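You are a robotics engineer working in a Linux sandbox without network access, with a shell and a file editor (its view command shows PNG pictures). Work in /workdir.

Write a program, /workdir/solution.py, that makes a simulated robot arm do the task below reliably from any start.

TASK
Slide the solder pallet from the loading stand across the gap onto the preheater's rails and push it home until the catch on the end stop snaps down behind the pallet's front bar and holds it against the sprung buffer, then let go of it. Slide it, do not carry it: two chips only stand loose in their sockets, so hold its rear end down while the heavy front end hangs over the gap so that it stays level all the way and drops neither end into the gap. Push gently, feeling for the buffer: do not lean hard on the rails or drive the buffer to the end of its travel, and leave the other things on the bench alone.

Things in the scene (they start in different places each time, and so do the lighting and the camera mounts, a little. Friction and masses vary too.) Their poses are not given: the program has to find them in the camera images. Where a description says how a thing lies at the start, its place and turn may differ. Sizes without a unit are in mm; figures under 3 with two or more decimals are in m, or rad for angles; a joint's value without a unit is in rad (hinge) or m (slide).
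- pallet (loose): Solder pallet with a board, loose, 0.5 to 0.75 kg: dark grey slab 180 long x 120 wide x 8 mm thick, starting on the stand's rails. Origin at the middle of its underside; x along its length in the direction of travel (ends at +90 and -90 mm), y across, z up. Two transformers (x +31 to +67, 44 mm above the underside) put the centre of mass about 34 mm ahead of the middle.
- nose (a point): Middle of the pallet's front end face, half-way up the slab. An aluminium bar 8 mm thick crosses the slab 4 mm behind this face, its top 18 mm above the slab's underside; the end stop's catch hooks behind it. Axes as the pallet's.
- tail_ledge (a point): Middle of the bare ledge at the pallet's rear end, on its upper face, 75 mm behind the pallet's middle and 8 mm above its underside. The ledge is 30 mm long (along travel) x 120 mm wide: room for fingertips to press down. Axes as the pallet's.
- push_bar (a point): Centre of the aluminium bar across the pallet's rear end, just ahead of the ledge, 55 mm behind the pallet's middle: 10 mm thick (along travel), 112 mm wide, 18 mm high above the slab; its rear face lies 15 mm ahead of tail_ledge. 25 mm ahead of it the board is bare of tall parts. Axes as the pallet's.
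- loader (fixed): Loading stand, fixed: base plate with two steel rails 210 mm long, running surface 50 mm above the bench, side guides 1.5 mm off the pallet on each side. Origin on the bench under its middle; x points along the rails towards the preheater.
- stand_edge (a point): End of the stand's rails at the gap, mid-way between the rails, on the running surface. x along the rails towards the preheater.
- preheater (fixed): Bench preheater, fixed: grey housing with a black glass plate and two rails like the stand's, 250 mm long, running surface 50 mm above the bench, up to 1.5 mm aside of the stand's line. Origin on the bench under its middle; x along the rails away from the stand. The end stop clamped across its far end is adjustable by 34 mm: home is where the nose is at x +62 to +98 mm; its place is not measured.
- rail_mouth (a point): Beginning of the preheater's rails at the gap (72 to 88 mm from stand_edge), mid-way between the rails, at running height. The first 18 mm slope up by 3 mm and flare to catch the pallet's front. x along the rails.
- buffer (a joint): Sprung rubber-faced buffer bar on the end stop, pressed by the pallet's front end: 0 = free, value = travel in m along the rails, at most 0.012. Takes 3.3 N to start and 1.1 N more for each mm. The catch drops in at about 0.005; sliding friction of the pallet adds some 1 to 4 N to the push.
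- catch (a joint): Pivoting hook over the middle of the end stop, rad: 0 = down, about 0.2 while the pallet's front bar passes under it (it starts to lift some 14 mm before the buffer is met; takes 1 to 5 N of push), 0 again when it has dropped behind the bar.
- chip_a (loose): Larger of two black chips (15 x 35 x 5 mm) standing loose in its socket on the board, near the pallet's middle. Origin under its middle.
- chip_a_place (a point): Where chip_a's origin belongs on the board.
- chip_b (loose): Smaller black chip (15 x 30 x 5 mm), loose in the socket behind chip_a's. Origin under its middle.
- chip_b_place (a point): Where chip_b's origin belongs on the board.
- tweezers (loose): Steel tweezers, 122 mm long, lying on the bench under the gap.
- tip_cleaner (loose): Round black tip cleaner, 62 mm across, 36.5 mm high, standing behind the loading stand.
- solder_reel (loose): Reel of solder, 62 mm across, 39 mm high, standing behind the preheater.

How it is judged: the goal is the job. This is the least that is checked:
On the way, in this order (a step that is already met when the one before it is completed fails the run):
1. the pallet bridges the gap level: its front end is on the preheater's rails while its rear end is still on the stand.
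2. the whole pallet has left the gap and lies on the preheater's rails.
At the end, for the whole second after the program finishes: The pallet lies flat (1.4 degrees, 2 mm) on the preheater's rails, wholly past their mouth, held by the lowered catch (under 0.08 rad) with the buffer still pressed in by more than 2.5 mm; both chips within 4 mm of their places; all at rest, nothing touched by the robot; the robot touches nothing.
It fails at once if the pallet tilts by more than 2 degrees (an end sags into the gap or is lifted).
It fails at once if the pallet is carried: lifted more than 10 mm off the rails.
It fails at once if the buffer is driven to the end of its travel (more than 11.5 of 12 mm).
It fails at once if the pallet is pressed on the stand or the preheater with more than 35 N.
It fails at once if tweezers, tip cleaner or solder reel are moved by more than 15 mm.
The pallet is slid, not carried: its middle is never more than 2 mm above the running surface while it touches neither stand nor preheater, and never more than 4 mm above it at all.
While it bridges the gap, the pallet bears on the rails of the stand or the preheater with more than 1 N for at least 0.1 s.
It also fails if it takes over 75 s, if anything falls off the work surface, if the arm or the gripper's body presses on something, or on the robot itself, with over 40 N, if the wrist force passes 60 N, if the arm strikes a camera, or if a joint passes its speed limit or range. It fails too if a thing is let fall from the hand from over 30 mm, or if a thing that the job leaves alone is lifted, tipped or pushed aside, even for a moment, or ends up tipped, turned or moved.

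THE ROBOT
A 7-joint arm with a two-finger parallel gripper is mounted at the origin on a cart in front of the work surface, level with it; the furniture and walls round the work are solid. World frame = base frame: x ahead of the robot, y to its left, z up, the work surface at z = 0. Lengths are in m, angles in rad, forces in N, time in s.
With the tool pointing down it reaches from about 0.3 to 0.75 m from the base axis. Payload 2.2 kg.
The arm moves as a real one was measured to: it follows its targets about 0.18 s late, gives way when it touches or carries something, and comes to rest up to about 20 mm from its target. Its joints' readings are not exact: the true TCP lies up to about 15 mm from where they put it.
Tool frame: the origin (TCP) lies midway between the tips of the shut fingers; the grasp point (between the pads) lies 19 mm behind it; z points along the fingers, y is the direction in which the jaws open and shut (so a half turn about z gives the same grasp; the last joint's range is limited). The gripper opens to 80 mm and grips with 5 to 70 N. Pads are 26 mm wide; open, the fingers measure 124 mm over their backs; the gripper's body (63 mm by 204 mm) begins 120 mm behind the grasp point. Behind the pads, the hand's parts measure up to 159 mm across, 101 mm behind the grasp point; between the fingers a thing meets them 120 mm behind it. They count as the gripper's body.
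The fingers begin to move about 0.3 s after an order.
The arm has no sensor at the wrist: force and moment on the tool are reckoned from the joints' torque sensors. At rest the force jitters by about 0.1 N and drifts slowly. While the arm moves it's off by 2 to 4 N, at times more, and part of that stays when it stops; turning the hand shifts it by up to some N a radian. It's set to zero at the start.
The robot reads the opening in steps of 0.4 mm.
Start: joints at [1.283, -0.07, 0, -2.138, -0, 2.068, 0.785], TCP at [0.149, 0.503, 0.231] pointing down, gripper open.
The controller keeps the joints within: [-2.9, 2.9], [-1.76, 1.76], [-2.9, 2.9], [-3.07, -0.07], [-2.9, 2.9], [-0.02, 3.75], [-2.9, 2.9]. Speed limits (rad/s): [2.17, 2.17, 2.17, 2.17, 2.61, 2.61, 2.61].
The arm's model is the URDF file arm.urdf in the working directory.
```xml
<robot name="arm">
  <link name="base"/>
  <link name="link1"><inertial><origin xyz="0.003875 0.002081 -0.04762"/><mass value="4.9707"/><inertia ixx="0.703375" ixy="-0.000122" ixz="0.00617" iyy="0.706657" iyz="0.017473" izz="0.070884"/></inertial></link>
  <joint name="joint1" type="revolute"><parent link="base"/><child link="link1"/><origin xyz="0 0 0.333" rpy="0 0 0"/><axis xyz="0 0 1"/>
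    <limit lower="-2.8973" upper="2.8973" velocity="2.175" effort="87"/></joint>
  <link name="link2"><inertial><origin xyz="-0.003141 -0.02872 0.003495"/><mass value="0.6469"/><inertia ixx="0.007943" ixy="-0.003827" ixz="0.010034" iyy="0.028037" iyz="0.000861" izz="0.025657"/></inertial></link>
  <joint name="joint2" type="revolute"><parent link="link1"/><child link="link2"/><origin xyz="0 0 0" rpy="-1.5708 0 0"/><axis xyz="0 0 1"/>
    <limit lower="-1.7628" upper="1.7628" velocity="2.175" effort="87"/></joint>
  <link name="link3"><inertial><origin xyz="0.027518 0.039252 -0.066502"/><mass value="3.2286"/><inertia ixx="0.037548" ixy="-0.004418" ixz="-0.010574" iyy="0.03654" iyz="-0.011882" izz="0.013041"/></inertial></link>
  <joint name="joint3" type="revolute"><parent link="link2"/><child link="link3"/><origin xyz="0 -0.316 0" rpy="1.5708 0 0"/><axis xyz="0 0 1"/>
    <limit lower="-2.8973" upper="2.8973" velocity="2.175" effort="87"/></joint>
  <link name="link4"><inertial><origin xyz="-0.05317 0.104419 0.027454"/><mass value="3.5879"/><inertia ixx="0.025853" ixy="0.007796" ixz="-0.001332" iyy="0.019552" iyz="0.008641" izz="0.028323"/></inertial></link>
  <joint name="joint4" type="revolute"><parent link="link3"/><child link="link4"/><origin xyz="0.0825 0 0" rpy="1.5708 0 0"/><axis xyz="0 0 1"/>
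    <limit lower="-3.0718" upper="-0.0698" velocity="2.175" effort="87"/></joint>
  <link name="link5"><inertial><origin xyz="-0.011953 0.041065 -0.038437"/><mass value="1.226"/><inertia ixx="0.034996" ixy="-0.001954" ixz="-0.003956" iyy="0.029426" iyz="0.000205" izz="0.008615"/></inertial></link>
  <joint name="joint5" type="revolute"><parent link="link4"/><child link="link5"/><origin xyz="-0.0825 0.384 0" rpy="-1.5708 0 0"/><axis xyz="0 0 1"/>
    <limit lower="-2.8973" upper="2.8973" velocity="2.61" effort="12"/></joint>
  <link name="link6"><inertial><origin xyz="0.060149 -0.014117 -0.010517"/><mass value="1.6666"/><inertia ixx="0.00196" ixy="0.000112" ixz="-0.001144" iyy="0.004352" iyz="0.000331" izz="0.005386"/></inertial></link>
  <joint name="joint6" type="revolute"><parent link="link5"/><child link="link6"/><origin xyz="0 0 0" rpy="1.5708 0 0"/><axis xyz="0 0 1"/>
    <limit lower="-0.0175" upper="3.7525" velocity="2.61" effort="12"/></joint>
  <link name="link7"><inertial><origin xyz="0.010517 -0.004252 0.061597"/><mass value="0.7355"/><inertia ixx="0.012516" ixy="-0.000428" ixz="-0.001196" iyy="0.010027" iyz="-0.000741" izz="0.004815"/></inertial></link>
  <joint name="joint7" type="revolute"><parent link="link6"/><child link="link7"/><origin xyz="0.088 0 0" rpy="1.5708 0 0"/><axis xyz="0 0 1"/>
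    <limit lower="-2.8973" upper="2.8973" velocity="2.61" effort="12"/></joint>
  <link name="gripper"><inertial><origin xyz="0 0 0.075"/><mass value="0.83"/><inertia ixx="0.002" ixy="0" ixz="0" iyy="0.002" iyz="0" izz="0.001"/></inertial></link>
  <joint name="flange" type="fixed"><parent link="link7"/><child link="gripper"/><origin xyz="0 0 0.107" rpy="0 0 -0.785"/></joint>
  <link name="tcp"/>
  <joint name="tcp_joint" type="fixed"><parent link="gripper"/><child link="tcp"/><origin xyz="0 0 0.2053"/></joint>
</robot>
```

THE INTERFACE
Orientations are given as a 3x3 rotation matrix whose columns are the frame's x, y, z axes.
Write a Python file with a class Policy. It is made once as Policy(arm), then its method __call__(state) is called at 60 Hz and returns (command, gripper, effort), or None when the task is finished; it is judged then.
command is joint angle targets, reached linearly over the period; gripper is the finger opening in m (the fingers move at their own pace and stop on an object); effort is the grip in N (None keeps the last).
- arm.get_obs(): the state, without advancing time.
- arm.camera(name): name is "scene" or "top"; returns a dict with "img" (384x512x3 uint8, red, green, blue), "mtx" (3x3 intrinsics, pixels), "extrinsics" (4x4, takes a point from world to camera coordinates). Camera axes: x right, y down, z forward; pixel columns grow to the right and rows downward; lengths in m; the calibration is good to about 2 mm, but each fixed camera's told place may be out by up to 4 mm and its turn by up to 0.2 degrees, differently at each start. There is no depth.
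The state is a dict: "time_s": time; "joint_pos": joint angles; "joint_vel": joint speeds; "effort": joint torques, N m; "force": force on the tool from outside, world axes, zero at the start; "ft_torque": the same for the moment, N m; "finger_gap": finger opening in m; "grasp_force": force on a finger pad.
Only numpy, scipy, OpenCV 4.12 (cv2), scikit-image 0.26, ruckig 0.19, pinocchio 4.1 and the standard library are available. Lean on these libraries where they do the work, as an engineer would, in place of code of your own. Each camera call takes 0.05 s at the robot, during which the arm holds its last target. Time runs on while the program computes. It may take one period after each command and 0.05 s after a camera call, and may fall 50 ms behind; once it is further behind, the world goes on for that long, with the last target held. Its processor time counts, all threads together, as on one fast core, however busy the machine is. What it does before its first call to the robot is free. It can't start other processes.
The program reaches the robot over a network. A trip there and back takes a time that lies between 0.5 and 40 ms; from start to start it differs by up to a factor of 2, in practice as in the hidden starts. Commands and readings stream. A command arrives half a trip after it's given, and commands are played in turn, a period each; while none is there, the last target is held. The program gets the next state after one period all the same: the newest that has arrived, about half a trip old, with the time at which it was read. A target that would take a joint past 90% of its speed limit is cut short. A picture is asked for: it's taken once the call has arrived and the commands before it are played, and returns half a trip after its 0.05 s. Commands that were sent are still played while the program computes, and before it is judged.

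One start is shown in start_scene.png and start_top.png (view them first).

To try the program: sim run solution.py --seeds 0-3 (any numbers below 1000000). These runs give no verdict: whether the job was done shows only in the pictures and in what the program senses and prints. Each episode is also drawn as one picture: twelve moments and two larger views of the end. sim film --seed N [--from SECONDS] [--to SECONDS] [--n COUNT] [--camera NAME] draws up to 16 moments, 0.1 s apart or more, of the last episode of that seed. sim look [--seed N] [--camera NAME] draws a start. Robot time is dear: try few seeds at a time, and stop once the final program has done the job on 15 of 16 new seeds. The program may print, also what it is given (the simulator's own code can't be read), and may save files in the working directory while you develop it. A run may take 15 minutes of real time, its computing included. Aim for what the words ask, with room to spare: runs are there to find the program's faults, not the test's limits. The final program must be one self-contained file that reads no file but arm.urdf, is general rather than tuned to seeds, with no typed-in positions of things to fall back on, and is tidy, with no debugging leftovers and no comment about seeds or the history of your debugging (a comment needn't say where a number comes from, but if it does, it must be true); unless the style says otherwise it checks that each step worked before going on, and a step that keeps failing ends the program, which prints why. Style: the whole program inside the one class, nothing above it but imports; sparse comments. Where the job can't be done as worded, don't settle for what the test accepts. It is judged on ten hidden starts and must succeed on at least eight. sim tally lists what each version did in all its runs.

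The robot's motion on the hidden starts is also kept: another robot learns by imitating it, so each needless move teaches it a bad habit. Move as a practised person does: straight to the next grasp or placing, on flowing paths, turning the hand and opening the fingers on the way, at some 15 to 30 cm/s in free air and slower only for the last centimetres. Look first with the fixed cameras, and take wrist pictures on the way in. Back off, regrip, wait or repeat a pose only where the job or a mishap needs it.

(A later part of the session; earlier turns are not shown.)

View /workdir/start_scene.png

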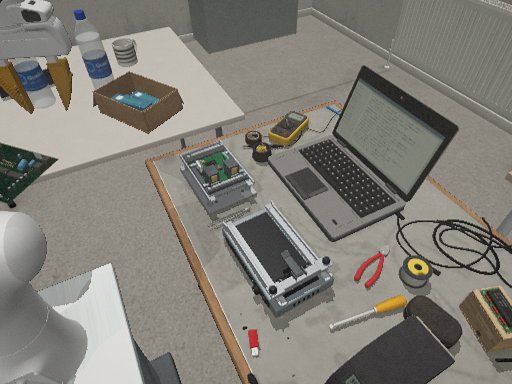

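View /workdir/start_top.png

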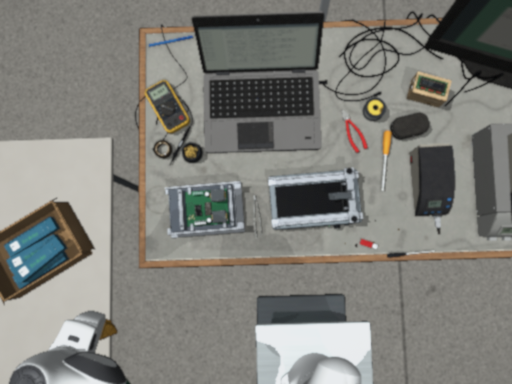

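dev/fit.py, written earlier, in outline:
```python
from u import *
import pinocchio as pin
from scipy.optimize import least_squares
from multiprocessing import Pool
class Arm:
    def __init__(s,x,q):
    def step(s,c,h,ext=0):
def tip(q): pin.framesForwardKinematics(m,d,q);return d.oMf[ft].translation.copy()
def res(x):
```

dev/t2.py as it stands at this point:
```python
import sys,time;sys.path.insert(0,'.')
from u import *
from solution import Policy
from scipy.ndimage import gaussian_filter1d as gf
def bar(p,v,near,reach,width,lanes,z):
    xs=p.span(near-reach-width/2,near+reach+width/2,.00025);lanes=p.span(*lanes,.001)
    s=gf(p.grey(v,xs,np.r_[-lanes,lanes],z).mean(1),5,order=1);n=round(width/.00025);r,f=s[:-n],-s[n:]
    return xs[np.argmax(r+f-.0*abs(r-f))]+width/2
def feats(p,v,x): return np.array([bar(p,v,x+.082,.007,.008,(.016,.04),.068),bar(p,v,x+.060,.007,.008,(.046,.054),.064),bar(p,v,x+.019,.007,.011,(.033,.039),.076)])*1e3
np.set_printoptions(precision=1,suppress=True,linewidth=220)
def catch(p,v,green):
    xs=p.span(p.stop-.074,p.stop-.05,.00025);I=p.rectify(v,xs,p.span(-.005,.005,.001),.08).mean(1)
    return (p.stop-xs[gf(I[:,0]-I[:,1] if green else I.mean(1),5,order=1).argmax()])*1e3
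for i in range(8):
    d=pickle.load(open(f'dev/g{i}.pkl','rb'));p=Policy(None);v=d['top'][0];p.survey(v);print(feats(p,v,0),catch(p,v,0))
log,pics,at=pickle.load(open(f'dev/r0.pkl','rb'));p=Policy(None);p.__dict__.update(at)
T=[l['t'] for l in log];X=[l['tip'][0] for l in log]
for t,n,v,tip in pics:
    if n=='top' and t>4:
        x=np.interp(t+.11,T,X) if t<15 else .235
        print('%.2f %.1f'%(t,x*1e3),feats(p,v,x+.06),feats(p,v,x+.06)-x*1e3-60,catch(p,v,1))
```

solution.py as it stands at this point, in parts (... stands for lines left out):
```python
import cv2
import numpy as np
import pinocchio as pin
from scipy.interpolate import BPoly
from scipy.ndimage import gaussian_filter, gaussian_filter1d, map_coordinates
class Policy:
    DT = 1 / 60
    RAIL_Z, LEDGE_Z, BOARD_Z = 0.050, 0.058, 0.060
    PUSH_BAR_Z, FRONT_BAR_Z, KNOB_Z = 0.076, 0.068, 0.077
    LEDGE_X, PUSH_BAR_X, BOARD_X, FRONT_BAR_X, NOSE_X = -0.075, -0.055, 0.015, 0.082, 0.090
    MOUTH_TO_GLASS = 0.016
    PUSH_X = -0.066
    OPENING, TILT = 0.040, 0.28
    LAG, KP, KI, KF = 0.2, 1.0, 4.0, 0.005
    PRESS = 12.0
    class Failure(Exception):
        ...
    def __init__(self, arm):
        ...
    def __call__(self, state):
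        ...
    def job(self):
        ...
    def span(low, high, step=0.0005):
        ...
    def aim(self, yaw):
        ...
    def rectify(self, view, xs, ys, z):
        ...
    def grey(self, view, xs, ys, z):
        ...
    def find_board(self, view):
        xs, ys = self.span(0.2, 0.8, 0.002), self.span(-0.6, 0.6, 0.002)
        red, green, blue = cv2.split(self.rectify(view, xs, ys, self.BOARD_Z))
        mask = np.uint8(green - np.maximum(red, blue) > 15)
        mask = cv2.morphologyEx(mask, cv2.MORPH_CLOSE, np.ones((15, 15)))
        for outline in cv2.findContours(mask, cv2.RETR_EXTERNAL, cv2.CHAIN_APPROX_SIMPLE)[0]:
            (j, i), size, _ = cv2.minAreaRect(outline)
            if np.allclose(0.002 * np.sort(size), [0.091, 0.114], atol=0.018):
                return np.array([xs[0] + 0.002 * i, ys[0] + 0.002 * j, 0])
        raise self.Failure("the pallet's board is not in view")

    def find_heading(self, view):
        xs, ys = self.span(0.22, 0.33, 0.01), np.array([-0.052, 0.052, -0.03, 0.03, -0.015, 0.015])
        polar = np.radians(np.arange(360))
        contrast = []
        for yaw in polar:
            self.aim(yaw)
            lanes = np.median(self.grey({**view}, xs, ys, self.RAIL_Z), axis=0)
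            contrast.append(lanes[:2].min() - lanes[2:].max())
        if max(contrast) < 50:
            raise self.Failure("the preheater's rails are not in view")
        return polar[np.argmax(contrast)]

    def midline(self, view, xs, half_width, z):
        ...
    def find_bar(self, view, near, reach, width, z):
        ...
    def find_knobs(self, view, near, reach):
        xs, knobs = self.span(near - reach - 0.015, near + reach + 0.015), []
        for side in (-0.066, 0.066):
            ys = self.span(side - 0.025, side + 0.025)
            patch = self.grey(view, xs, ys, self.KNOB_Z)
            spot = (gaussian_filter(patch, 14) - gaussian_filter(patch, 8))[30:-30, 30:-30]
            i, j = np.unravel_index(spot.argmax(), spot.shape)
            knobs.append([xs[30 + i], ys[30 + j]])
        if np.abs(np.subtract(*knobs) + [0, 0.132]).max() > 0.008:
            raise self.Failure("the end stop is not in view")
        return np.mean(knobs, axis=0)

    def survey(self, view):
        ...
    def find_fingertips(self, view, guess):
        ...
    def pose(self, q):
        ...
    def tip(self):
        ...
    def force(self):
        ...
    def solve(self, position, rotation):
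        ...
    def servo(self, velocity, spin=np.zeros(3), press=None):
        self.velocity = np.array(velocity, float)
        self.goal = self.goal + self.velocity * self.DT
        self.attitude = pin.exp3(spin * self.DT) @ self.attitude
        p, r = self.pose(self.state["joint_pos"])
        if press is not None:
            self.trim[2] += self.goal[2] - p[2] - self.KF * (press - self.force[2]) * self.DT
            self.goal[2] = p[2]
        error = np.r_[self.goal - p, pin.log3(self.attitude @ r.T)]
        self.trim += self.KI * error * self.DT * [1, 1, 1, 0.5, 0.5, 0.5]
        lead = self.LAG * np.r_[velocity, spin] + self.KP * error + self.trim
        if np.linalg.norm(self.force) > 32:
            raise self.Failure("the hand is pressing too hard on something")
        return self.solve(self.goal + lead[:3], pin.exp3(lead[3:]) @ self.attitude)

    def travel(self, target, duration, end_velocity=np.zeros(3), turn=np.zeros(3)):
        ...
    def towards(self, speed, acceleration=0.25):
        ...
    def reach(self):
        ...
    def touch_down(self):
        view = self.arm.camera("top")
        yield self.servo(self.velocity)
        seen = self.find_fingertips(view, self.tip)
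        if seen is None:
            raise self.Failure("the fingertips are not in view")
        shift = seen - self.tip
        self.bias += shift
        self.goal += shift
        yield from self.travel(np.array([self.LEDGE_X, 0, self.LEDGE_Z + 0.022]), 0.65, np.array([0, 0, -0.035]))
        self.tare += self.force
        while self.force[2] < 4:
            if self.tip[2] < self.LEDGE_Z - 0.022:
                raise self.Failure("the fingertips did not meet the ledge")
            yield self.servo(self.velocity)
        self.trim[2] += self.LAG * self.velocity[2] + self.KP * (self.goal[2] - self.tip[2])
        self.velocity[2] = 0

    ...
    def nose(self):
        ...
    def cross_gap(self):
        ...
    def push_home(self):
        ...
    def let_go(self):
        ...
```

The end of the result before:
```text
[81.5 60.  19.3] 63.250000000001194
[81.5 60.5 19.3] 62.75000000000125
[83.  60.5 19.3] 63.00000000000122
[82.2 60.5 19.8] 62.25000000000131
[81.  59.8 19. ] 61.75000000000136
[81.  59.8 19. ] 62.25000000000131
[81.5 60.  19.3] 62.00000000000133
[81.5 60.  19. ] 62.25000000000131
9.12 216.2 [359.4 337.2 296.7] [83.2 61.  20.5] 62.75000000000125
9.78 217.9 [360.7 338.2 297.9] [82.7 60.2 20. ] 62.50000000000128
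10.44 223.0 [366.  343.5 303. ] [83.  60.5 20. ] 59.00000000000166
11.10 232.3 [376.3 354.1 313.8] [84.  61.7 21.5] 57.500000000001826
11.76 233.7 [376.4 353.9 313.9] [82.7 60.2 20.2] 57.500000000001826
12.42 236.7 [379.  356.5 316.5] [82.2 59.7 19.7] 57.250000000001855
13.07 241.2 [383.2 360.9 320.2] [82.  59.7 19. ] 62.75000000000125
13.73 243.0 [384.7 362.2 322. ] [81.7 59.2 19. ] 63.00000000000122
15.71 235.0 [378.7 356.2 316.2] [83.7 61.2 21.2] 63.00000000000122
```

```bash
cd /workdir; cat > solution.py <<'E'
from collections import deque

import cv2
import numpy as np
import pinocchio as pin
from scipy.interpolate import BPoly
from scipy.ndimage import gaussian_filter, gaussian_filter1d


class Policy:
    """Slides the pallet home with two fingertips set on its ledge, just behind the push bar.

    Places are in the track frame: origin on the bench under the pallet's middle at the start,
    x along the rails, z up.
    """

    DT = 1 / 60

    RAIL_Z, LEDGE_Z, BOARD_Z, KNOB_Z, CATCH_Z = 0.050, 0.058, 0.060, 0.077, 0.080
    BOARD_X, NOSE_X, PUSHING_X, LANDING_X = 0.015, 0.090, -0.061, -0.068
    # Bright parts of the pallet, mirrored about its centre line: x, length, range of y, z.
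    PUSH_BAR = (-0.055, 0.010, (0.016, 0.040), 0.076)
    FRONT_BAR = (0.0817, 0.008, (0.016, 0.040), 0.068)
    CLAMPS = (0.0601, 0.008, (0.046, 0.054), 0.064)
    CAPACITORS = (0.0193, 0.011, (0.033, 0.039), 0.076)
    MOUTH_TO_GLASS, RAMP, WIDEST_GAP = 0.016, 0.018, 0.088
    # Distances back from the end stop's knobs.
    LATCHED_MIDDLE, LOWERED_CATCH = 0.1115, 0.060

    OPENING, TILT = 0.040, 0.28
    HOLD_DOWN, PALLET_WEIGHT, RAIL_FRICTION = 12.0, 6.0, 0.35
    OVERTRAVEL, BUFFER_LIMIT, FORCE_LIMIT = 0.004, 14.0, 32.0

    # The arm's own springs, dampers, friction and delay, fitted to its recorded motion.
    JOINT_SPRING = np.diag([31, 23.5, 39, 19.5, 27.5, 19.5, 7.8])
    JOINT_DAMPER = np.diag([3.3, 5.0, 4.1, 4.1, 2.5, 1.7, 0.9])
    HAND_SPRING = np.diag([420, 420, 420, 15, 15, 15])
    HAND_DAMPER = np.diag([41, 41, 41, 1.5, 1.5, 1.5])
    JOINT_FRICTION = np.array([0.6, 1.05, 0.5, 0.9, 0.78, 0.49, 0.44])
    DELAY_STEPS = 5
    KP = np.array([200, 200, 200, 0, 0, 0])
    KI = np.array([1500, 1500, 1500, 20, 20, 20])

    class Failure(Exception):
        pass

    def __init__(self, arm):
        self.arm = arm
        self.model = pin.buildModelFromUrdf("arm.urdf")
        self.data = self.model.createData()
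        self.tcp, self.flange = self.model.getFrameId("tcp"), self.model.getFrameId("gripper")
        self.origin, self.axes, self.bias = np.zeros(3), np.eye(3), np.zeros(3)
        self.velocity, self.rates, self.trim = np.zeros(3), np.zeros(7), np.zeros(6)
        self.smooth_force, self.tare = np.zeros(3), np.zeros(3)
        self.sent = deque(maxlen=self.DELAY_STEPS + 1)
        self.steps = self.job()

    def __call__(self, state):
        self.state = state
        self.smooth_force += 0.3 * (state["force"] - self.smooth_force)
        try:
            return next(self.steps), self.OPENING, 20.0
        except StopIteration:
            return None
        except self.Failure as why:
            print("Stopped:", why)
            return None

    # The job

    def job(self):
        self.survey(self.arm.camera("top"))
        yield from self.reach()
        yield from self.touch_down()
        yield from self.cross_gap()
        yield from self.push_home()
        yield from self.let_go()
        print("The pallet is home and held by the catch.")

    def reach(self):
        self.q = self.state["joint_pos"].copy()
        self.goal, self.attitude = self.pose(self.q)
        # The hand leans back so that the top camera sees the fingertips.
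        leaning = [pin.rpy.rpyToMatrix(0, -self.TILT, 0) @ np.diag([s, -s, -1.0]) for s in (1, -1)]
        turn = min((pin.log3(hand @ self.attitude.T) for hand in leaning), key=np.linalg.norm)
        above = np.array([self.LANDING_X - 0.004, 0, self.LEDGE_Z + 0.055])
        yield from self.travel(above, 0.5 + np.linalg.norm(above - self.goal) / 0.22, [0, 0, -0.05], turn)

    def touch_down(self):
        for _ in range(3):
            view, tip = yield from self.look()
            seen = self.find_fingertips(view, tip)
            if seen is not None:
                break
        else:
            raise self.Failure("the fingertips are not in view")
        self.shift_bias(seen - tip)
        yield from self.travel([self.LANDING_X, 0, self.LEDGE_Z + 0.018], 0.7, [0, 0, -0.035])
        self.tare += self.force
        while self.force[2] < 3 or self.error[2] > -0.002:
            if self.goal[2] < self.LEDGE_Z - 0.025:
                raise self.Failure("the fingertips did not meet the ledge")
            yield self.servo(self.velocity)
        self.goal[2], self.velocity[2] = self.tip[2], 0

    def cross_gap(self):
        # The rear end is held down until the nose is up the ramp, and free before it leaves the stand.
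        press = 4.0
        while self.middle + self.NOSE_X < self.mouth + self.RAMP + 0.002:
            press = min(press + 25 * self.DT, self.HOLD_DOWN)
            self.goal[2] = self.tip[2]
            if self.middle > 0.035 and self.force[2] < 5:
                raise self.Failure("the pallet's rear end is not held down")
            yield self.slide(0.065, press)
        clear = self.tip[2] + 0.0025
        while press > 0:
            press = max(press - 22 * self.DT, 0)
            self.goal[2] = min(self.goal[2] + 0.005 * self.DT, clear)
            yield self.slide(0.055, press)
        self.goal[2] = clear
        while self.middle - self.NOSE_X < self.mouth - self.WIDEST_GAP - 0.006:
            yield self.slide(0.055)
        if self.tip[2] < clear - 0.003 and self.force[2] > 5:
            raise self.Failure("the fingertips still bear on the pallet's rear end")

    def push_home(self):
        home = self.stop - self.LATCHED_MIDDLE
        drag = []
        while self.middle < home - 0.040:
            drag.append(-self.force[0])
            yield self.slide(0.07)
        while self.middle < home - 0.022:
            yield self.slide(0.02)
        view, tip = yield from self.look()
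        expected = tip[0] - self.PUSHING_X
        self.shift_bias([self.find_pallet(view, expected, 0.012) - expected, 0, 0])
        limit = np.median(drag) + self.BUFFER_LIMIT
        for overtravel in (self.OVERTRAVEL, self.OVERTRAVEL + 0.0015):
            while self.middle < home + overtravel - 0.001 and -self.force[0] < limit:
                yield self.slide(0.02 if self.middle < home - 0.005 else 0.012)
            for _ in range(6):
                yield self.servo(np.zeros(3), self.load(0), settle=False)
            view = self.arm.camera("top")
            if self.catch_is_down(view) and self.find_pallet(view, self.middle, 0.007) > home - 0.002:
                return
        raise self.Failure("the catch did not drop behind the front bar")

    def let_go(self):
        # The push is eased off before the hand rises, so that it cannot drag the rear end up.
        while self.force[0] < -3 or self.middle > self.stop - self.LATCHED_MIDDLE - 0.002:
            self.trim[0] *= 0.92
            if self.error[0] < -0.03:
                raise self.Failure("the hand does not come away from the pallet")
            yield self.servo(self.towards([-0.04, 0, 0]), settle=False)
        yield from self.travel(self.goal + [-0.03, 0, 0.06], 0.8)
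        view = self.arm.camera("top")
        home = self.stop - self.LATCHED_MIDDLE
        if not self.catch_is_down(view) or abs(self.find_pallet(view, home, 0.007) - home) > 0.0025:
            raise self.Failure("the pallet did not stay behind the catch")

    # Motion

    @property
    def tip(self):
        return self.pose(self.state["joint_pos"])[0]

    @property
    def middle(self):
        return self.tip[0] - self.PUSHING_X

    @property
    def force(self):
        return self.axes.T @ self.smooth_force - self.tare

    def pose(self, q):
        pin.framesForwardKinematics(self.model, self.data, q)
        frame = self.data.oMf[self.tcp]
        return self.axes.T @ (frame.translation - self.origin) + self.bias, self.axes.T @ frame.rotation

    def jacobian(self, frame):
        world = pin.computeFrameJacobian(self.model, self.data, self.q, frame, pin.LOCAL_WORLD_ALIGNED)
        return np.kron(np.eye(2), self.axes.T) @ world

    def offset(self, q, position, attitude):
        p, r = self.pose(q)
        return np.r_[position - p, pin.log3(attitude @ r.T)]

    def shift_bias(self, shift):
        self.bias = self.bias + shift
        self.goal = self.goal + shift

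    def servo(self, velocity, load=np.zeros(3), spin=np.zeros(3), settle=True):
        """Advances the goal by one period; returns the joint targets that follow it while exerting load."""
        if np.linalg.norm(self.force) > self.FORCE_LIMIT:
            raise self.Failure("the hand is pressing too hard on something")
        self.velocity = np.array(velocity, float)
        self.goal = self.goal + self.velocity * self.DT
        self.attitude = pin.exp3(spin * self.DT) @ self.attitude
        tip = self.jacobian(self.tcp)
        inverse = np.linalg.inv(np.vstack([tip, np.eye(7)[2]]))
        self.q = self.q + inverse @ np.r_[self.offset(self.q, self.goal, self.attitude), -self.q[2]]
        change = 0.5 * (inverse @ np.r_[self.velocity, spin, 0] - self.rates)
        self.rates = self.rates + change

        self.sent.append((self.goal - self.bias, self.attitude))
        position, attitude = self.sent[0]
        self.error = self.offset(self.state["joint_pos"], position + self.bias, attitude)
        if settle:
            self.trim += self.KI * self.error * self.DT

        hand = self.jacobian(self.flange)
        torque = (
            pin.crba(self.model, self.data, self.q) @ change / self.DT
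            + (self.JOINT_DAMPER + hand.T @ self.HAND_DAMPER @ hand) @ self.rates
            + self.JOINT_FRICTION * np.tanh(self.rates / 0.01)
            + tip.T @ (np.r_[load, 0, 0, 0] + self.KP * self.error + self.trim)
        )
        return self.q + np.linalg.solve(self.JOINT_SPRING + hand.T @ self.HAND_SPRING @ hand, torque)

    def travel(self, target, duration, end_velocity=(0, 0, 0), turn=np.zeros(3)):
        rest = np.zeros(3)
        path = BPoly.from_derivatives([0, duration], [[self.goal, self.velocity, rest], [target, end_velocity, rest]])
        share = BPoly.from_derivatives([0, duration], [[0, 0, 0], [1, 0, 0]])
        times = np.linspace(0, duration, round(duration / self.DT) + 1)
        for step, part in zip(np.diff(path(times), axis=0), np.diff(share(times))):
            yield self.servo(step / self.DT, spin=turn * part / self.DT)

    def towards(self, velocity, acceleration=0.15):
        step = acceleration * self.DT
        return self.velocity + np.clip(velocity - self.velocity, -step, step)

    def load(self, press):
        return np.array([self.RAIL_FRICTION * (self.PALLET_WEIGHT + press), 0, -press])

    def slide(self, speed, press=0.0):
        if self.error[0] > 0.02:
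            raise self.Failure("the pallet is stuck")
        return self.servo(self.towards([speed, 0, 0]), self.load(press))

    def look(self):
        """A top picture, and where the joints put the fingertips when it was taken."""
        view = self.arm.camera("top")
        return view, self.pose(self.arm.get_obs()["joint_pos"])[0]
        yield

    # Vision

    @staticmethod
    def span(low, high, step=0.0005):
        return np.arange(low, high + step / 2, step)

    def aim(self, yaw):
        self.axes = pin.rpy.rpyToMatrix(0, 0, yaw)

    def rectify(self, view, xs, ys, z):
        x, y = np.meshgrid(xs, ys, indexing="ij")
        world = np.dstack([x, y, np.full_like(x, z)]) @ self.axes.T + self.origin
        pose = view["extrinsics"]
        u, v, w = np.moveaxis((world @ pose[:3, :3].T + pose[:3, 3]) @ view["mtx"].T, 2, 0)
        return np.float32(cv2.remap(view["img"], np.float32(u / w), np.float32(v / w), cv2.INTER_LINEAR))

    def grey(self, view, xs, ys, z):
        return self.rectify(view, xs, ys, z).mean(2)

    def survey(self, view):
        """Sets the track frame and finds the rail mouth and the end stop along it."""
        self.origin = self.find_board(view)
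        yaw = self.find_heading(view)
        self.aim(yaw)
        self.origin += self.find_part(view, self.PUSH_BAR, -self.BOARD_X, 0.012) * self.axes[:, 0]
        self.origin += self.find_pallet(view, 0, 0.007) * self.axes[:, 0]
        xs = self.span(0.14, 0.26)
        glass = self.grey(view, xs, self.span(-0.03, 0.03, 0.002), self.RAIL_Z).mean(1)
        self.mouth = xs[gaussian_filter1d(glass, 3, order=1).argmin()] - self.MOUTH_TO_GLASS
        knobs = self.find_knobs(view, self.mouth + 0.226, 0.025)
        self.stop = knobs[0]
        centres = [knobs, (0, self.find_centre(view, self.span(-0.085, 0.07, 0.002), 0.061, self.LEDGE_Z))]
        for x in self.mouth + np.array([0.06, 0.14]):
            centres.append((x, self.find_centre(view, self.span(x - 0.04, x + 0.04, 0.002), 0.044, self.RAIL_Z)))
        slope, offset = np.polyfit(*np.transpose(centres), 1)
        self.origin += offset * self.axes[:, 1]
        self.aim(yaw + slope)

    def find_board(self, view):
        xs, ys = self.span(0.25, 0.8, 0.002), self.span(-0.6, 0.6, 0.002)
        red, green, blue = cv2.split(self.rectify(view, xs, ys, self.BOARD_Z))
        mask = cv2.morphologyEx(np.uint8(green - np.maximum(red, blue) > 15), cv2.MORPH_CLOSE, np.ones((15, 15)))
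        for outline in cv2.findContours(mask, cv2.RETR_EXTERNAL, cv2.CHAIN_APPROX_SIMPLE)[0]:
            (j, i), size, _ = cv2.minAreaRect(outline)
            if np.allclose(0.002 * np.sort(size), [0.091, 0.114], atol=0.018):
                return np.array([xs[0] + 0.002 * i, ys[0] + 0.002 * j, 0])
        raise self.Failure("the pallet's board is not in view")

    def find_heading(self, view):
        """The direction from the board in which two bright rails flank dark glass."""
        xs, ys = self.span(0.22, 0.33, 0.01), np.array([-0.052, 0.052, -0.03, 0.03, -0.015, 0.015])
        yaws, contrast = np.radians(np.arange(360)), []
        for yaw in yaws:
            self.aim(yaw)
            lanes = self.grey(view, xs, ys, self.RAIL_Z).mean(0)
            contrast.append(lanes[:2].min() - lanes[2:].max())
        if max(contrast) < 50:
            raise self.Failure("the preheater's rails are not in view")
        return yaws[np.argmax(contrast)]

    def find_centre(self, view, xs, half_width, z):
        """The y midway between the bright borders of a dark strip."""
        ys = self.span(-0.008, 0.008, 0.00025)
        left = self.grey(view, xs, ys + half_width, z).mean(0)
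        right = self.grey(view, xs, ys - half_width, z).mean(0)
        return np.mean([ys[gaussian_filter1d(side, 4, order=1).argmax()] for side in (left, -right)])

    def find_knobs(self, view, near, reach):
        xs, knobs = self.span(near - reach - 0.015, near + reach + 0.015), []
        for side in (-0.066, 0.066):
            ys = self.span(side - 0.025, side + 0.025)
            patch = self.grey(view, xs, ys, self.KNOB_Z)
            spot = (gaussian_filter(patch, 14) - gaussian_filter(patch, 8))[30:-30, 30:-30]
            i, j = np.unravel_index(spot.argmax(), spot.shape)
            knobs.append([xs[30 + i], ys[30 + j]])
        if not np.allclose(np.subtract(*knobs), [0, -0.132], atol=0.008):
            raise self.Failure("the end stop is not in view")
        return np.mean(knobs, axis=0)

    def find_part(self, view, part, near, reach):
        """The x of the pallet's middle, from one of its bright parts."""
        x, length, lane, z = part
        step = 0.00025
        xs = near + x + self.span(-reach - length / 2, reach + length / 2, step)
        ys = self.span(*lane, 0.001)
        slope = gaussian_filter1d(self.grey(view, xs, np.r_[-ys, ys], z).mean(1), 5, order=1)
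        n = round(length / step)
        return xs[np.argmax(slope[:-n] - slope[n:])] + length / 2 - x

    def find_pallet(self, view, near, reach):
        parts = (self.FRONT_BAR, self.CLAMPS, self.CAPACITORS)
        found = np.sort([self.find_part(view, part, near, reach) for part in parts])
        if np.diff(found).min() > 0.002:
            raise self.Failure("the pallet is not where it should be")
        return found[1]

    def find_fingertips(self, view, guess):
        xs, ys = guess[0] + self.span(-0.04, 0.03), guess[1] + self.span(-0.06, 0.06)
        red, green, blue = cv2.split(self.rectify(view, xs, ys, guess[2]))
        ochre = np.uint8((red - blue > 0.3 * red + 5) & (green > 0.68 * red) & (green < red))
        _, labels, stats, _ = cv2.connectedComponentsWithStats(ochre)
        tips = []
        for label in 1 + np.argsort(-stats[1:, cv2.CC_STAT_AREA])[:2]:
            i, j = np.nonzero(labels == label)
            tips.append([xs[i.max()], ys[j[i > i.max() - 4]].mean()])
        if len(tips) < 2 or not np.allclose(np.abs(np.subtract(*tips)), [0, self.OPENING + 0.004], atol=0.01):
            return None
        return np.r_[np.mean(tips, axis=0), guess[2]]

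    def catch_is_down(self, view):
        """Lowered, the catch's tip covers more of the green board than raised."""
        xs = self.stop + self.span(-0.070, -0.052, 0.00025)
        red, green, _ = self.rectify(view, xs, self.span(-0.005, 0.005, 0.001), self.CATCH_Z).mean(1).T
        return xs[gaussian_filter1d(red - green, 5, order=1).argmax()] < self.stop - self.LOWERED_CATCH
E
cat > dev/osim.py <<'E'
import sys;sys.path.insert(0,'.')
from fit import *
from solution import Policy
from collections import deque
def run(mu=.35,mass=.6,catchF=3,delay=.089,fs=1,verbose=0,dz=0,**kw):
    x=np.load('dev/x.npy');x[6:13]*=fs;a=Arm(x,np.array([1.283,-.0655,0,-2.1377,0,2.068,.785]));at=pickle.load(open('dev/r0.pkl','rb'))[2]
    S=dict(t=0,pal=0.,F=np.zeros(3),c=a.q.copy(),latched=False,mx=-1,stick=None,vp=0.);h=1/600;buf=deque([a.q.copy()]*int(delay/h));home=at['stop']-.1115
    def tick(c):
        c0=S['c']
        for k in range(10):
            buf.append(c0+(c-c0)*(k+1)/10);u=buf.popleft()
            p=at['axes'].T@(tip(a.q)-at['origin']);J=at['axes'].T@pin.computeFrameJacobian(m,d,a.q,ft,pin.LOCAL_WORLD_ALIGNED)[:3];v=J@a.v
            N=max(0,(.058+dz-p[2])*12000-60*v[2]) if p[2]<.058+dz else 0
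            pen=p[0]+.061-S['pal'];P=max(0,pen*10000+30*(v[0]-S['vp'])) if pen>0 else 0
            fr=min(N,100)*np.tanh((v[0]-S['vp'])/.02);P+=fr
            c_=S['pal']-home+.004;R=(3.3+1100*c_)*np.clip(c_/3e-4,0,1)
            if c_>.005:S['latched']=True
            if not S['latched'] and -.014<c_<-.006:R+=catchF
            if S['latched'] and c_<.004:R-=(.004-c_)*30000
            S['mx']=max(S['mx'],c_);f=mu*(mass*9.8+N);w=S['vp']+h*(P-R)/mass;S['vp']=np.sign(w)*max(0,abs(w)-h*f/mass);S['pal']+=h*S['vp']
            S['F']=np.array([-P,0,N]);a.step(u,h,J.T@S['F'])
        S['c']=c;S['t']+=1/60
    obs=lambda:dict(time_s=S['t'],joint_pos=a.q.copy(),joint_vel=a.v.copy(),force=at['axes']@S['F'])
    class A:
        def camera(s,n):
            for _ in range(3):tick(S['c'])
            v=dict(pal=S['pal'],tip=at['axes'].T@(tip(a.q)-at['origin']),l=S['latched']);tick(S['c']);tick(S['c']);return v
        def get_obs(s):return obs()
    class P(Policy):
        def survey(s,v):
            for k in('origin','axes','mouth','stop'):setattr(s,k,at[k])
        def find_fingertips(s,v,g):return np.r_[v['tip'][:2],g[2]]
        def find_pallet(s,v,*a):return v['pal']
        def catch_is_down(s,v):return v['l']
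    for k,v in kw.items():setattr(P,k,v)
    p=P(A());L=[]
    while S['t']<25:
        r=p(obs())
        if r is None:break
        ph=p.steps.gi_yieldfrom.gi_code.co_name;L.append((ph,np.r_[S['t'],p.tip*1e3,p.error[:3]*1e3,S['F'],p.trim[:3],S['pal']*1e3,np.degrees(p.error[3:])]));tick(r[0])
    if verbose:
        np.set_printoptions(formatter={'float':lambda x:'%6.1f'%x})
        for ph,l in L[::verbose]:print('%-10s'%ph,l)
    X=np.array([l for _,l in L]);nose=X[:,13]+90;w=(nose>180+90)&(X[:,13]<home*1e3-10);w2=(nose>140)&(nose<198)
    print('T %.1f maxbuf %.1f z-ledge %.1f..%.1f  press %.1f..%.1f peak %.1f lat %.1f'%(S['t'],S['mx']*1e3,X[w,3].min()-58-dz*1e3,X[(nose>198)&(X[:,13]<home*1e3),3].max()-58-dz*1e3,X[w2,9].min(),X[w2,9].max(),X[:,9].max(),abs(X[(X[:,0]>3.5)&(X[:,13]<home*1e3),2]).max()))
if __name__=='__main__': run(verbose=6)
E
OMP_NUM_THREADS=1 python dev/osim.py
```

```text
The pallet is home and held by the catch.
reach      [   0.1 -186.9 -362.0  228.8    0.0    0.0   -0.0   -0.0    0.0    0.0    0.0    0.0   -0.0    0.0   -0.0   -0.0    0.0]
reach      [   0.2 -186.6 -362.2  227.4   -0.3    0.2    1.4   -0.0    0.0    0.0   -0.0    0.0    0.2    0.0    0.0    0.1   -0.0]
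reach      [   0.3 -186.5 -362.2  226.7   -0.2    0.8    2.0   -0.0    0.0    0.0   -0.1    0.1    0.4    0.0    0.0    0.2    0.0]
reach      [   0.4 -186.1 -361.2  225.8    0.3    2.4    2.4   -0.0    0.0    0.0   -0.1    0.3    0.8    0.0    0.1    0.2    0.1]
reach      [   0.5 -185.6 -357.0  224.5    1.5    3.7    2.6   -0.0    0.0    0.0    0.1    0.8    1.1    0.0    0.1    0.1    0.2]
reach      [   0.6 -184.4 -347.3  223.1    3.2    3.2    2.2   -0.0    0.0    0.0    0.5    1.4    1.5    0.0   -0.1   -0.1    0.2]
reach      [   0.7 -180.2 -332.4  221.1    3.1    1.3    1.5   -0.0    0.0    0.0    0.9    1.7    1.8    0.0   -0.4   -0.1    0.2]
reach      [   0.8 -173.4 -314.3  218.0    1.7    0.1    1.0   -0.0    0.0    0.0    1.3    1.8    2.0    0.0   -0.5    0.1    0.3]
reach      [   0.9 -165.5 -293.9  214.1    0.3    0.3    0.6   -0.0    0.0    0.0    1.4    1.8    2.1    0.0   -0.5    0.2    0.3]
reach      [   1.0 -157.4 -270.8  209.4   -0.3    1.0    0.2   -0.0    0.0    0.0    1.4    1.9    2.1    0.0   -0.4    0.2    0.3]
reach      [   1.1 -149.1 -244.8  203.9   -0.2    1.4   -0.2   -0.0    0.0    0.0    1.4    2.1    2.1    0.0   -0.5    0.2    0.2]
reach      [   1.2 -140.2 -216.2  197.5   -0.2    1.0   -0.4   -0.0    0.0    0.0    1.3    2.3    2.1    0.0   -0.5    0.1    0.2]
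reach      [   1.3 -130.7 -186.2  190.5   -0.4    0.3   -0.4   -0.0    0.0    0.0    1.3    2.4    2.0    0.0   -0.6    0.1    0.1]
reach      [   1.4 -121.0 -156.0  182.9   -0.7   -0.5   -0.2   -0.0    0.0    0.0    1.2    2.3    2.0    0.0   -0.6    0.1    0.1]
reach      [   1.5 -111.8 -126.8  175.1   -0.8   -1.0    0.1   -0.0    0.0    0.0    1.1    2.2    2.0    0.0   -0.5    0.1    0.0]
reach      [   1.6 -103.3  -99.5  167.4   -0.7   -1.2    0.2   -0.0    0.0    0.0    1.0    2.0    2.0    0.0   -0.5    0.1   -0.0]
reach      [   1.7  -95.7  -74.6  159.8   -0.5   -1.4    0.2   -0.0    0.0    0.0    0.9    1.8    2.0    0.0   -0.4    0.1   -0.1]
reach      [   1.8  -88.9  -52.7  152.6   -0.3   -1.6    0.1   -0.0    0.0    0.0    0.9    1.6    2.0    0.0   -0.4    0.1   -0.1]
reach      [   1.9  -83.2  -34.3  145.7   -0.3   -1.8    0.0   -0.0    0.0    0.0    0.8    1.4    2.1    0.0   -0.3    0.2   -0.1]
reach      [   2.0  -78.5  -19.8  139.0   -0.4   -1.9   -0.0   -0.0    0.0    0.0    0.8    1.1    2.1    0.0   -0.2    0.2   -0.2]
reach      [   2.1  -75.2   -9.4  132.7   -0.4   -2.0    0.0   -0.0    0.0    0.0    0.7    0.8    2.1    0.0   -0.1    0.2   -0.2]
reach      [   2.2  -73.1   -2.9  126.8   -0.4   -1.8    0.1   -0.0    0.0    0.0    0.7    0.5    2.1    0.0   -0.0    0.3   -0.2]
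reach      [   2.3  -72.1    0.2  121.3   -0.3   -1.4    0.2   -0.0    0.0    0.0    0.6    0.2    2.1    0.0    0.0    0.3   -0.2]
touch_down [   2.5  -72.0    1.1  116.3    0.0   -1.0    0.0   -0.0    0.0    0.0    0.6    0.1    2.1    0.0    0.1    0.3   -0.2]
touch_down [   2.6  -71.9    0.1  107.8   -0.1    0.0    3.5   -0.0    0.0    0.0    0.6    0.0    2.7    0.0    0.2    0.3   -0.1]
touch_down [   2.7  -71.8   -0.2  105.1    0.0    0.3    1.0   -0.0    0.0    0.0    0.6    0.1    3.0    0.0    0.2    0.3   -0.1]
touch_down [   2.8  -71.9   -0.0  102.1    0.8    0.2   -1.9   -0.0    0.0    0.0    0.7    0.1    2.9    0.0    0.1    0.1   -0.1]
touch_down [   2.9  -71.1    0.1   97.1    0.9    0.0   -3.2   -0.0    0.0    0.0    0.8    0.1    2.5    0.0    0.0    0.1   -0.1]
touch_down [   3.0  -69.2   -0.1   90.2    0.1    0.1   -2.3   -0.0    0.0    0.0    0.9    0.1    2.1    0.0    0.1    0.1   -0.0]
touch_down [   3.1  -67.7   -0.3   82.8   -0.7    0.3   -0.2   -0.0    0.0    0.0    0.8    0.2    1.9    0.0    0.1    0.2   -0.0]
touch_down [   3.2  -67.3   -0.4   76.8   -0.8    0.4    1.6   -0.0    0.0    0.0    0.7    0.2    2.0    0.0    0.2    0.2   -0.0]
touch_down [   3.3  -67.9   -0.2   72.9   -0.1    0.2    2.0   -0.0    0.0    0.0    0.6    0.3    2.3    0.0    0.2    0.1   -0.0]
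touch_down [   3.4  -68.4    0.1   70.3    0.5   -0.1    1.1   -0.0    0.0    0.0    0.7    0.3    2.5    0.0    0.1    0.0   -0.1]
touch_down [   3.5  -68.7    0.2   68.0    0.7   -0.2   -0.1   -0.0    0.0    0.0    0.7    0.2    2.6    0.0    0.1    0.0   -0.0]
touch_down [   3.6  -68.6    0.1   65.2    0.6   -0.1   -0.9   -0.0    0.0    0.0    0.9    0.2    2.5    0.0    0.2    0.0   -0.0]
touch_down [   3.7  -68.5   -0.2   61.7    0.5    0.2   -0.9   -0.0    0.0    0.0    0.9    0.2    2.4    0.0    0.2    0.0    0.0]
touch_down [   3.8  -68.3   -0.4   57.7    0.3    0.4   -0.4   -0.4    0.0    4.8    1.0    0.3    2.3    0.0    0.2    0.1    0.0]
cross_gap  [   3.9  -68.3    1.1   57.6    0.3   -1.1   -3.8   -0.0    0.0    5.3    1.0    0.2    1.9    0.0   -0.0    0.1   -0.1]
cross_gap  [   4.0  -68.1    1.5   57.5    0.4   -1.5    0.0   -1.7    0.0    5.4    1.1   -0.0    1.6    0.0   -0.1    0.1   -0.0]
cross_gap  [   4.1  -66.6    1.3   57.3    0.5   -1.3    0.3   -5.2    0.0    8.8    1.1   -0.2    1.6    0.2   -0.1    0.2    0.0]
cross_gap  [   4.2  -63.7    0.1   57.1    0.7   -0.1    0.2   -6.0    0.0   11.1    1.2   -0.3    1.6    1.8    0.0    0.2    0.1]
cross_gap  [   4.3  -59.4   -0.7   56.9    1.0    0.7    0.1   -6.7    0.0   13.0    1.4   -0.3    1.6    4.9    0.1    0.3    0.1]
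cross_gap  [   4.4  -53.3   -0.7   56.9    1.0    0.7   -0.0  -10.6    0.0   12.9    1.5   -0.1    1.6    9.7    0.1    0.3    0.1]
cross_gap  [   4.5  -45.8   -0.1   56.9    0.1    0.1    0.0  -11.1    0.0   13.2    1.6   -0.1    1.6   15.8    0.1    0.4    0.0]
cross_gap  [   4.6  -38.6    0.3   56.9   -0.7   -0.3    0.0  -20.0    0.0   13.3    1.5   -0.1    1.6   21.8    0.1    0.4    0.0]
cross_gap  [   4.7  -32.4    0.2   56.9   -0.4   -0.2   -0.0  -19.7    0.0   13.1    1.5   -0.2    1.6   28.0    0.1    0.3    0.1]
cross_gap  [   4.8  -26.5   -0.0   56.9    0.2    0.0    0.0  -19.9    0.0   13.2    1.5   -0.2    1.7   33.8    0.1    0.2    0.1]
cross_gap  [   4.9  -20.6   -0.4   56.9    0.8    0.4    0.0  -20.0    0.0   13.3    1.5   -0.1    1.7   39.7    0.2    0.1    0.1]
cross_gap  [   5.0  -14.2   -0.4   56.9    0.9    0.4   -0.0  -19.5    0.0   12.7    1.7   -0.1    1.6   46.1    0.1    0.1    0.1]
cross_gap  [   5.1   -6.7    0.3   56.9   -0.1   -0.3    0.1  -20.5    0.0   13.4    1.7   -0.1    1.7   53.6    0.0    0.3    0.0]
cross_gap  [   5.2    0.4    0.6   56.9   -0.6   -0.6    0.0  -20.4    0.0   13.3    1.7   -0.1    1.7   60.7    0.0    0.3    0.0]
cross_gap  [   5.3    6.6    0.4   56.9   -0.3   -0.4   -0.0  -19.8    0.0   13.3    1.6   -0.2    1.7   66.9    0.1    0.2    0.0]
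cross_gap  [   5.4   12.5    0.0   56.9    0.3   -0.0    0.0  -20.1    0.0   13.4    1.6   -0.2    1.7   72.8    0.1    0.2    0.1]
cross_gap  [   5.5   18.4   -0.4   56.9    0.8    0.3    0.0  -20.2    0.0   13.4    1.7   -0.2    1.7   78.7    0.2    0.1    0.1]
cross_gap  [   5.6   24.9   -0.3   56.9    0.9    0.3   -0.0  -19.7    0.0   12.8    1.8   -0.1    1.7   85.2    0.2    0.1    0.1]
cross_gap  [   5.7   32.4    0.3   56.9   -0.1   -0.3    0.1  -20.8    0.0   13.5    1.9   -0.1    1.7   92.7    0.1    0.2    0.0]
cross_gap  [   5.8   39.4    0.6   56.9   -0.7   -0.6    0.0  -20.5    0.0   13.5    1.8   -0.2    1.7   99.7    0.0    0.3   -0.0]
cross_gap  [   5.9   45.6    0.4   56.9   -0.4   -0.4   -0.0  -20.0    0.0   13.4    1.7   -0.3    1.7  105.9    0.1    0.2    0.0]
cross_gap  [   6.0   51.4    0.0   56.9    0.3   -0.0    0.0  -20.3    0.0   13.6    1.7   -0.3    1.7  111.8    0.1    0.1    0.1]
cross_gap  [   6.1   57.2   -0.3   56.9    0.6    0.3    0.3  -19.1    0.0   13.0    1.8   -0.3    1.7  117.6    0.2    0.0    0.1]
cross_gap  [   6.2   63.1   -0.1   57.2    0.2    0.1    0.5  -13.7    0.0    9.9    1.9   -0.3    1.7  123.5    0.1    0.1    0.0]
cross_gap  [   6.3   69.3    0.2   57.4   -0.4   -0.2    0.9   -7.0    0.0    7.7    1.8   -0.3    1.8  129.7    0.1    0.2    0.0]
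cross_gap  [   6.4   75.1    0.3   57.5   -0.8   -0.3    1.2   -3.9    0.0    5.3    1.7   -0.3    2.0  135.7    0.1    0.3    0.0]
cross_gap  [   6.5   80.6    0.2   57.8   -0.8   -0.2    1.4   -3.0    0.0    2.7    1.6   -0.4    2.2  141.3    0.1    0.3    0.0]
cross_gap  [   6.6   86.0    0.1   58.0   -0.6   -0.1    1.4   -2.1    0.0    0.2    1.5   -0.4    2.4  146.7    0.1    0.2    0.0]
cross_gap  [   6.7   91.3   -0.0   58.1   -0.5    0.0    1.3   -2.1    0.0    0.0    1.4   -0.4    2.6  152.1    0.1    0.2    0.0]
cross_gap  [   6.8   96.6    0.0   58.2   -0.3   -0.0    1.2   -2.1    0.0    0.0    1.4   -0.4    2.8  157.4    0.1    0.2    0.0]
cross_gap  [   6.9  101.9    0.2   58.4   -0.1   -0.2    1.0   -2.1    0.0    0.0    1.3   -0.4    3.0  162.7    0.1    0.2    0.0]
cross_gap  [   7.0  107.3    0.3   58.6   -0.0   -0.3    0.7   -2.1    0.0    0.0    1.3   -0.4    3.1  168.1    0.1    0.2    0.0]
cross_gap  [   7.1  112.8    0.3   58.9    0.0   -0.3    0.5   -2.1    0.0    0.0    1.3   -0.5    3.2  173.6    0.1    0.2    0.0]
push_home  [   7.2  118.3    0.2   59.0   -0.0   -0.2    0.4   -2.1    0.0    0.0    1.3   -0.5    3.2  179.1    0.1    0.2    0.0]
push_home  [   7.3  124.0    0.1   59.0    0.5   -0.1    0.3   -2.1    0.0    0.0    1.4   -0.6    3.3  184.7    0.1    0.1    0.0]
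push_home  [   7.4  130.8    0.1   59.0    0.7   -0.1    0.3   -2.1    0.0    0.0    1.5   -0.6    3.3  191.5    0.1    0.1    0.0]
push_home  [   7.5  138.3    0.0   59.1    0.2   -0.0    0.3   -2.1    0.0    0.0    1.5   -0.6    3.4  199.0    0.1    0.2    0.0]
push_home  [   7.6  145.7    0.0   59.1   -0.3   -0.0    0.3   -2.0    0.0    0.0    1.5   -0.6    3.4  206.5    0.1    0.2    0.0]
push_home  [   7.7  152.8    0.1   59.1   -0.4   -0.1    0.3   -2.0    0.0    0.0    1.5   -0.6    3.5  213.6    0.1    0.2    0.0]
push_home  [   7.8  159.6    0.2   59.1   -0.1   -0.2    0.2   -2.1    0.0    0.0    1.4   -0.6    3.5  220.4    0.1    0.2    0.0]
push_home  [   7.9  166.3    0.2   59.2    0.2   -0.2    0.2   -2.1    0.0    0.0    1.4   -0.7    3.5  227.1    0.1    0.1    0.0]
push_home  [   8.0  173.2    0.1   59.2    0.3   -0.2    0.2   -2.1    0.0    0.0    1.5   -0.7    3.6  233.9    0.1    0.1    0.0]
push_home  [   8.1  180.2    0.1   59.2    0.2   -0.1    0.2   -2.1    0.0    0.0    1.5   -0.7    3.6  241.0    0.1    0.1    0.0]
push_home  [   8.2  187.4    0.0   59.2    0.0   -0.0    0.2   -2.1    0.0    0.0    1.5   -0.7    3.6  248.2    0.1    0.1    0.0]
push_home  [   8.3  194.5    0.1   59.2   -0.1   -0.1    0.2   -2.1    0.0    0.0    1.5   -0.7    3.6  255.3    0.1    0.1    0.0]
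push_home  [   8.4  201.5    0.1   59.2   -0.1   -0.1    0.2   -2.1    0.0    0.0    1.5   -0.7    3.7  262.3    0.1    0.1    0.0]
push_home  [   8.5  208.2    0.2   59.2   -0.6   -0.2    0.2   -2.0    0.0    0.0    1.4   -0.8    3.7  269.0    0.1    0.1    0.0]
push_home  [   8.6  213.4    0.1   59.2   -1.2   -0.1    0.1   -1.9    0.0    0.0    1.3   -0.8    3.7  274.2    0.1    0.1    0.0]
push_home  [   8.8  216.7    0.2   59.2   -2.4   -0.2    0.1   -2.0    0.0    0.0    0.9   -0.8    3.7  278.5    0.1    0.0    0.0]
push_home  [   8.9  216.9    0.2   59.2   -0.6   -0.2    0.1   -1.7    0.0    0.0    0.7   -0.9    3.8  278.7    0.0    0.0   -0.0]
push_home  [   9.0  217.0    0.5   59.2    1.3   -0.5    0.2   -2.8    0.0    0.0    0.8   -0.9    3.8  278.8   -0.0   -0.1   -0.0]
push_home  [   9.1  217.1    1.0   59.1    3.2   -1.0    0.2   -4.1    0.0    0.0    1.1   -1.0    3.8  278.8   -0.1   -0.2   -0.1]
push_home  [   9.2  217.3    1.4   59.1    5.0   -1.4    0.3   -5.1    0.0    0.0    1.8   -1.2    3.9  278.8   -0.2   -0.3   -0.1]
push_home  [   9.3  218.7    0.9   59.0    5.6   -0.9    0.4   -5.2    0.0    0.0    2.6   -1.4    3.9  280.2   -0.2   -0.3   -0.1]
push_home  [   9.4  221.8   -0.0   58.7    4.5    0.0    0.7   -5.1    0.0    0.0    3.3   -1.4    4.0  283.3   -0.0   -0.2   -0.0]
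push_home  [   9.5  226.0   -0.7   58.4    2.3    0.7    0.9   -1.6    0.0    0.0    3.8   -1.4    4.1  287.8    0.1   -0.2    0.0]
push_home  [   9.6  232.7   -0.7   58.4   -2.4    0.7    1.0   -7.0    0.0    0.0    3.8   -1.3    4.3  294.1    0.1    0.1    0.1]
push_home  [   9.7  233.4    0.5   58.8   -1.4   -0.5    0.5   -4.9    0.0    0.0    3.4   -1.3    4.4  295.0   -0.0   -0.0    0.0]
push_home  [   9.8  233.4    0.7   59.3   -0.1   -0.7    0.1   -4.5    0.0    0.0    3.4   -1.4    4.4  295.0   -0.1   -0.0    0.0]
push_home  [   9.9  233.5    0.7   59.3    1.0   -0.7    0.0   -5.5    0.0    0.0    3.4   -1.5    4.4  295.0   -0.1   -0.0   -0.0]
push_home  [  10.0  233.6    0.5   59.3    2.1   -0.5    0.1   -6.3    0.0    0.0    3.7   -1.6    4.4  295.0   -0.1   -0.0   -0.0]
push_home  [  10.1  233.7    0.4   59.2    3.2   -0.4    0.1   -7.3    0.0    0.0    4.1   -1.6    4.5  295.0   -0.1   -0.0   -0.0]
push_home  [  10.2  233.8    0.3   59.2    4.2   -0.3    0.1   -7.9    0.0    0.0    4.6   -1.7    4.5  295.1   -0.1   -0.1   -0.1]
push_home  [  10.3  234.6    0.2   59.2    4.7   -0.2    0.1   -8.6    0.0    0.0    5.3   -1.7    4.5  295.7   -0.0   -0.1   -0.0]
push_home  [  10.4  235.7    0.2   59.2    4.7   -0.2    0.2   -9.7    0.0    0.0    6.0   -1.7    4.5  296.8    0.0   -0.1   -0.0]
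push_home  [  10.5  236.6    0.3   59.2    5.0   -0.3    0.2  -10.7    0.0    0.0    6.8   -1.8    4.5  297.6   -0.0   -0.1   -0.0]
push_home  [  10.6  237.4    0.3   59.2    5.4   -0.3    0.2  -11.5    0.0    0.0    7.6   -1.8    4.6  298.3   -0.0   -0.1   -0.0]
push_home  [  10.7  238.4    0.2   59.2    5.7   -0.2    0.2  -12.4    0.0    0.0    8.4   -1.9    4.6  299.2    0.0   -0.1   -0.0]
push_home  [  10.8  239.4    0.1   59.2    5.9   -0.1    0.2  -13.4    0.0    0.0    8.7   -1.9    4.6  300.1    0.0   -0.2    0.0]
let_go     [  10.9  239.9    0.1   59.2    5.6   -0.1    0.2  -13.3    0.0    0.0    6.2   -1.9    4.6  300.6    0.0   -0.2    0.0]
let_go     [  11.0  239.4    0.0   59.2    5.4   -0.0    0.2   -9.3    0.0    0.0    3.8   -1.9    4.6  300.5    0.0   -0.2   -0.0]
let_go     [  11.1  237.0   -0.3   59.3    5.7    0.3    0.1   -7.3    0.0    0.0    2.3   -1.9    4.6  298.3    0.0   -0.3   -0.1]
let_go     [  11.2  234.8   -1.5   59.6    4.3    1.5   -0.3   -2.4    0.0    0.0    1.4   -1.9    4.6  296.6    0.2   -0.2   -0.0]
let_go     [  11.3  234.6   -2.5   59.9    0.5    2.5   -0.5   -0.5    0.0    0.0    0.8   -1.9    4.6  296.6    0.3    0.1    0.1]
let_go     [  11.4  233.4   -2.1   60.1   -2.2    2.1   -0.7   -0.0    0.0    0.0    0.5   -1.8    4.6  296.6    0.3    0.1    0.2]
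let_go     [  11.5  229.2   -1.1   60.3   -2.1    1.1   -0.9   -0.0    0.0    0.0    0.1   -1.6    4.5  296.6    0.2    0.1    0.1]
let_go     [  11.6  223.0   -0.6   60.9   -0.2    0.6    0.6   -0.0    0.0    0.0   -0.0   -1.5    4.4  296.6    0.1   -0.1    0.1]
let_go     [  11.7  216.4   -0.7   65.6    1.3    0.7    2.9   -0.0    0.0    0.0    0.1   -1.4    4.7  296.6    0.1   -0.2   -0.0]
let_go     [  11.8  210.5   -0.6   76.5    1.6    0.6    3.7   -0.0    0.0    0.0    0.3   -1.3    5.3  296.6    0.1   -0.1   -0.0]
let_go     [  11.9  205.5   -0.1   92.0    1.2    0.1    2.0   -0.0    0.0    0.0    0.5   -1.2    5.7  296.6    0.0   -0.0   -0.0]
let_go     [  12.0  201.6    0.4  108.2    0.8   -0.4   -1.4   -0.0    0.0    0.0    0.7   -1.3    5.7  296.6   -0.1    0.0   -0.0]
let_go     [  12.1  198.9    0.5  120.2    0.7   -0.5   -4.7   -0.0    0.0    0.0    0.8   -1.3    5.2  296.6   -0.1    0.0   -0.0]
T 12.3 maxbuf 7.9 z-ledge 0.4..66.7  press 12.8..13.7 peak 13.7 lat 2.5
```

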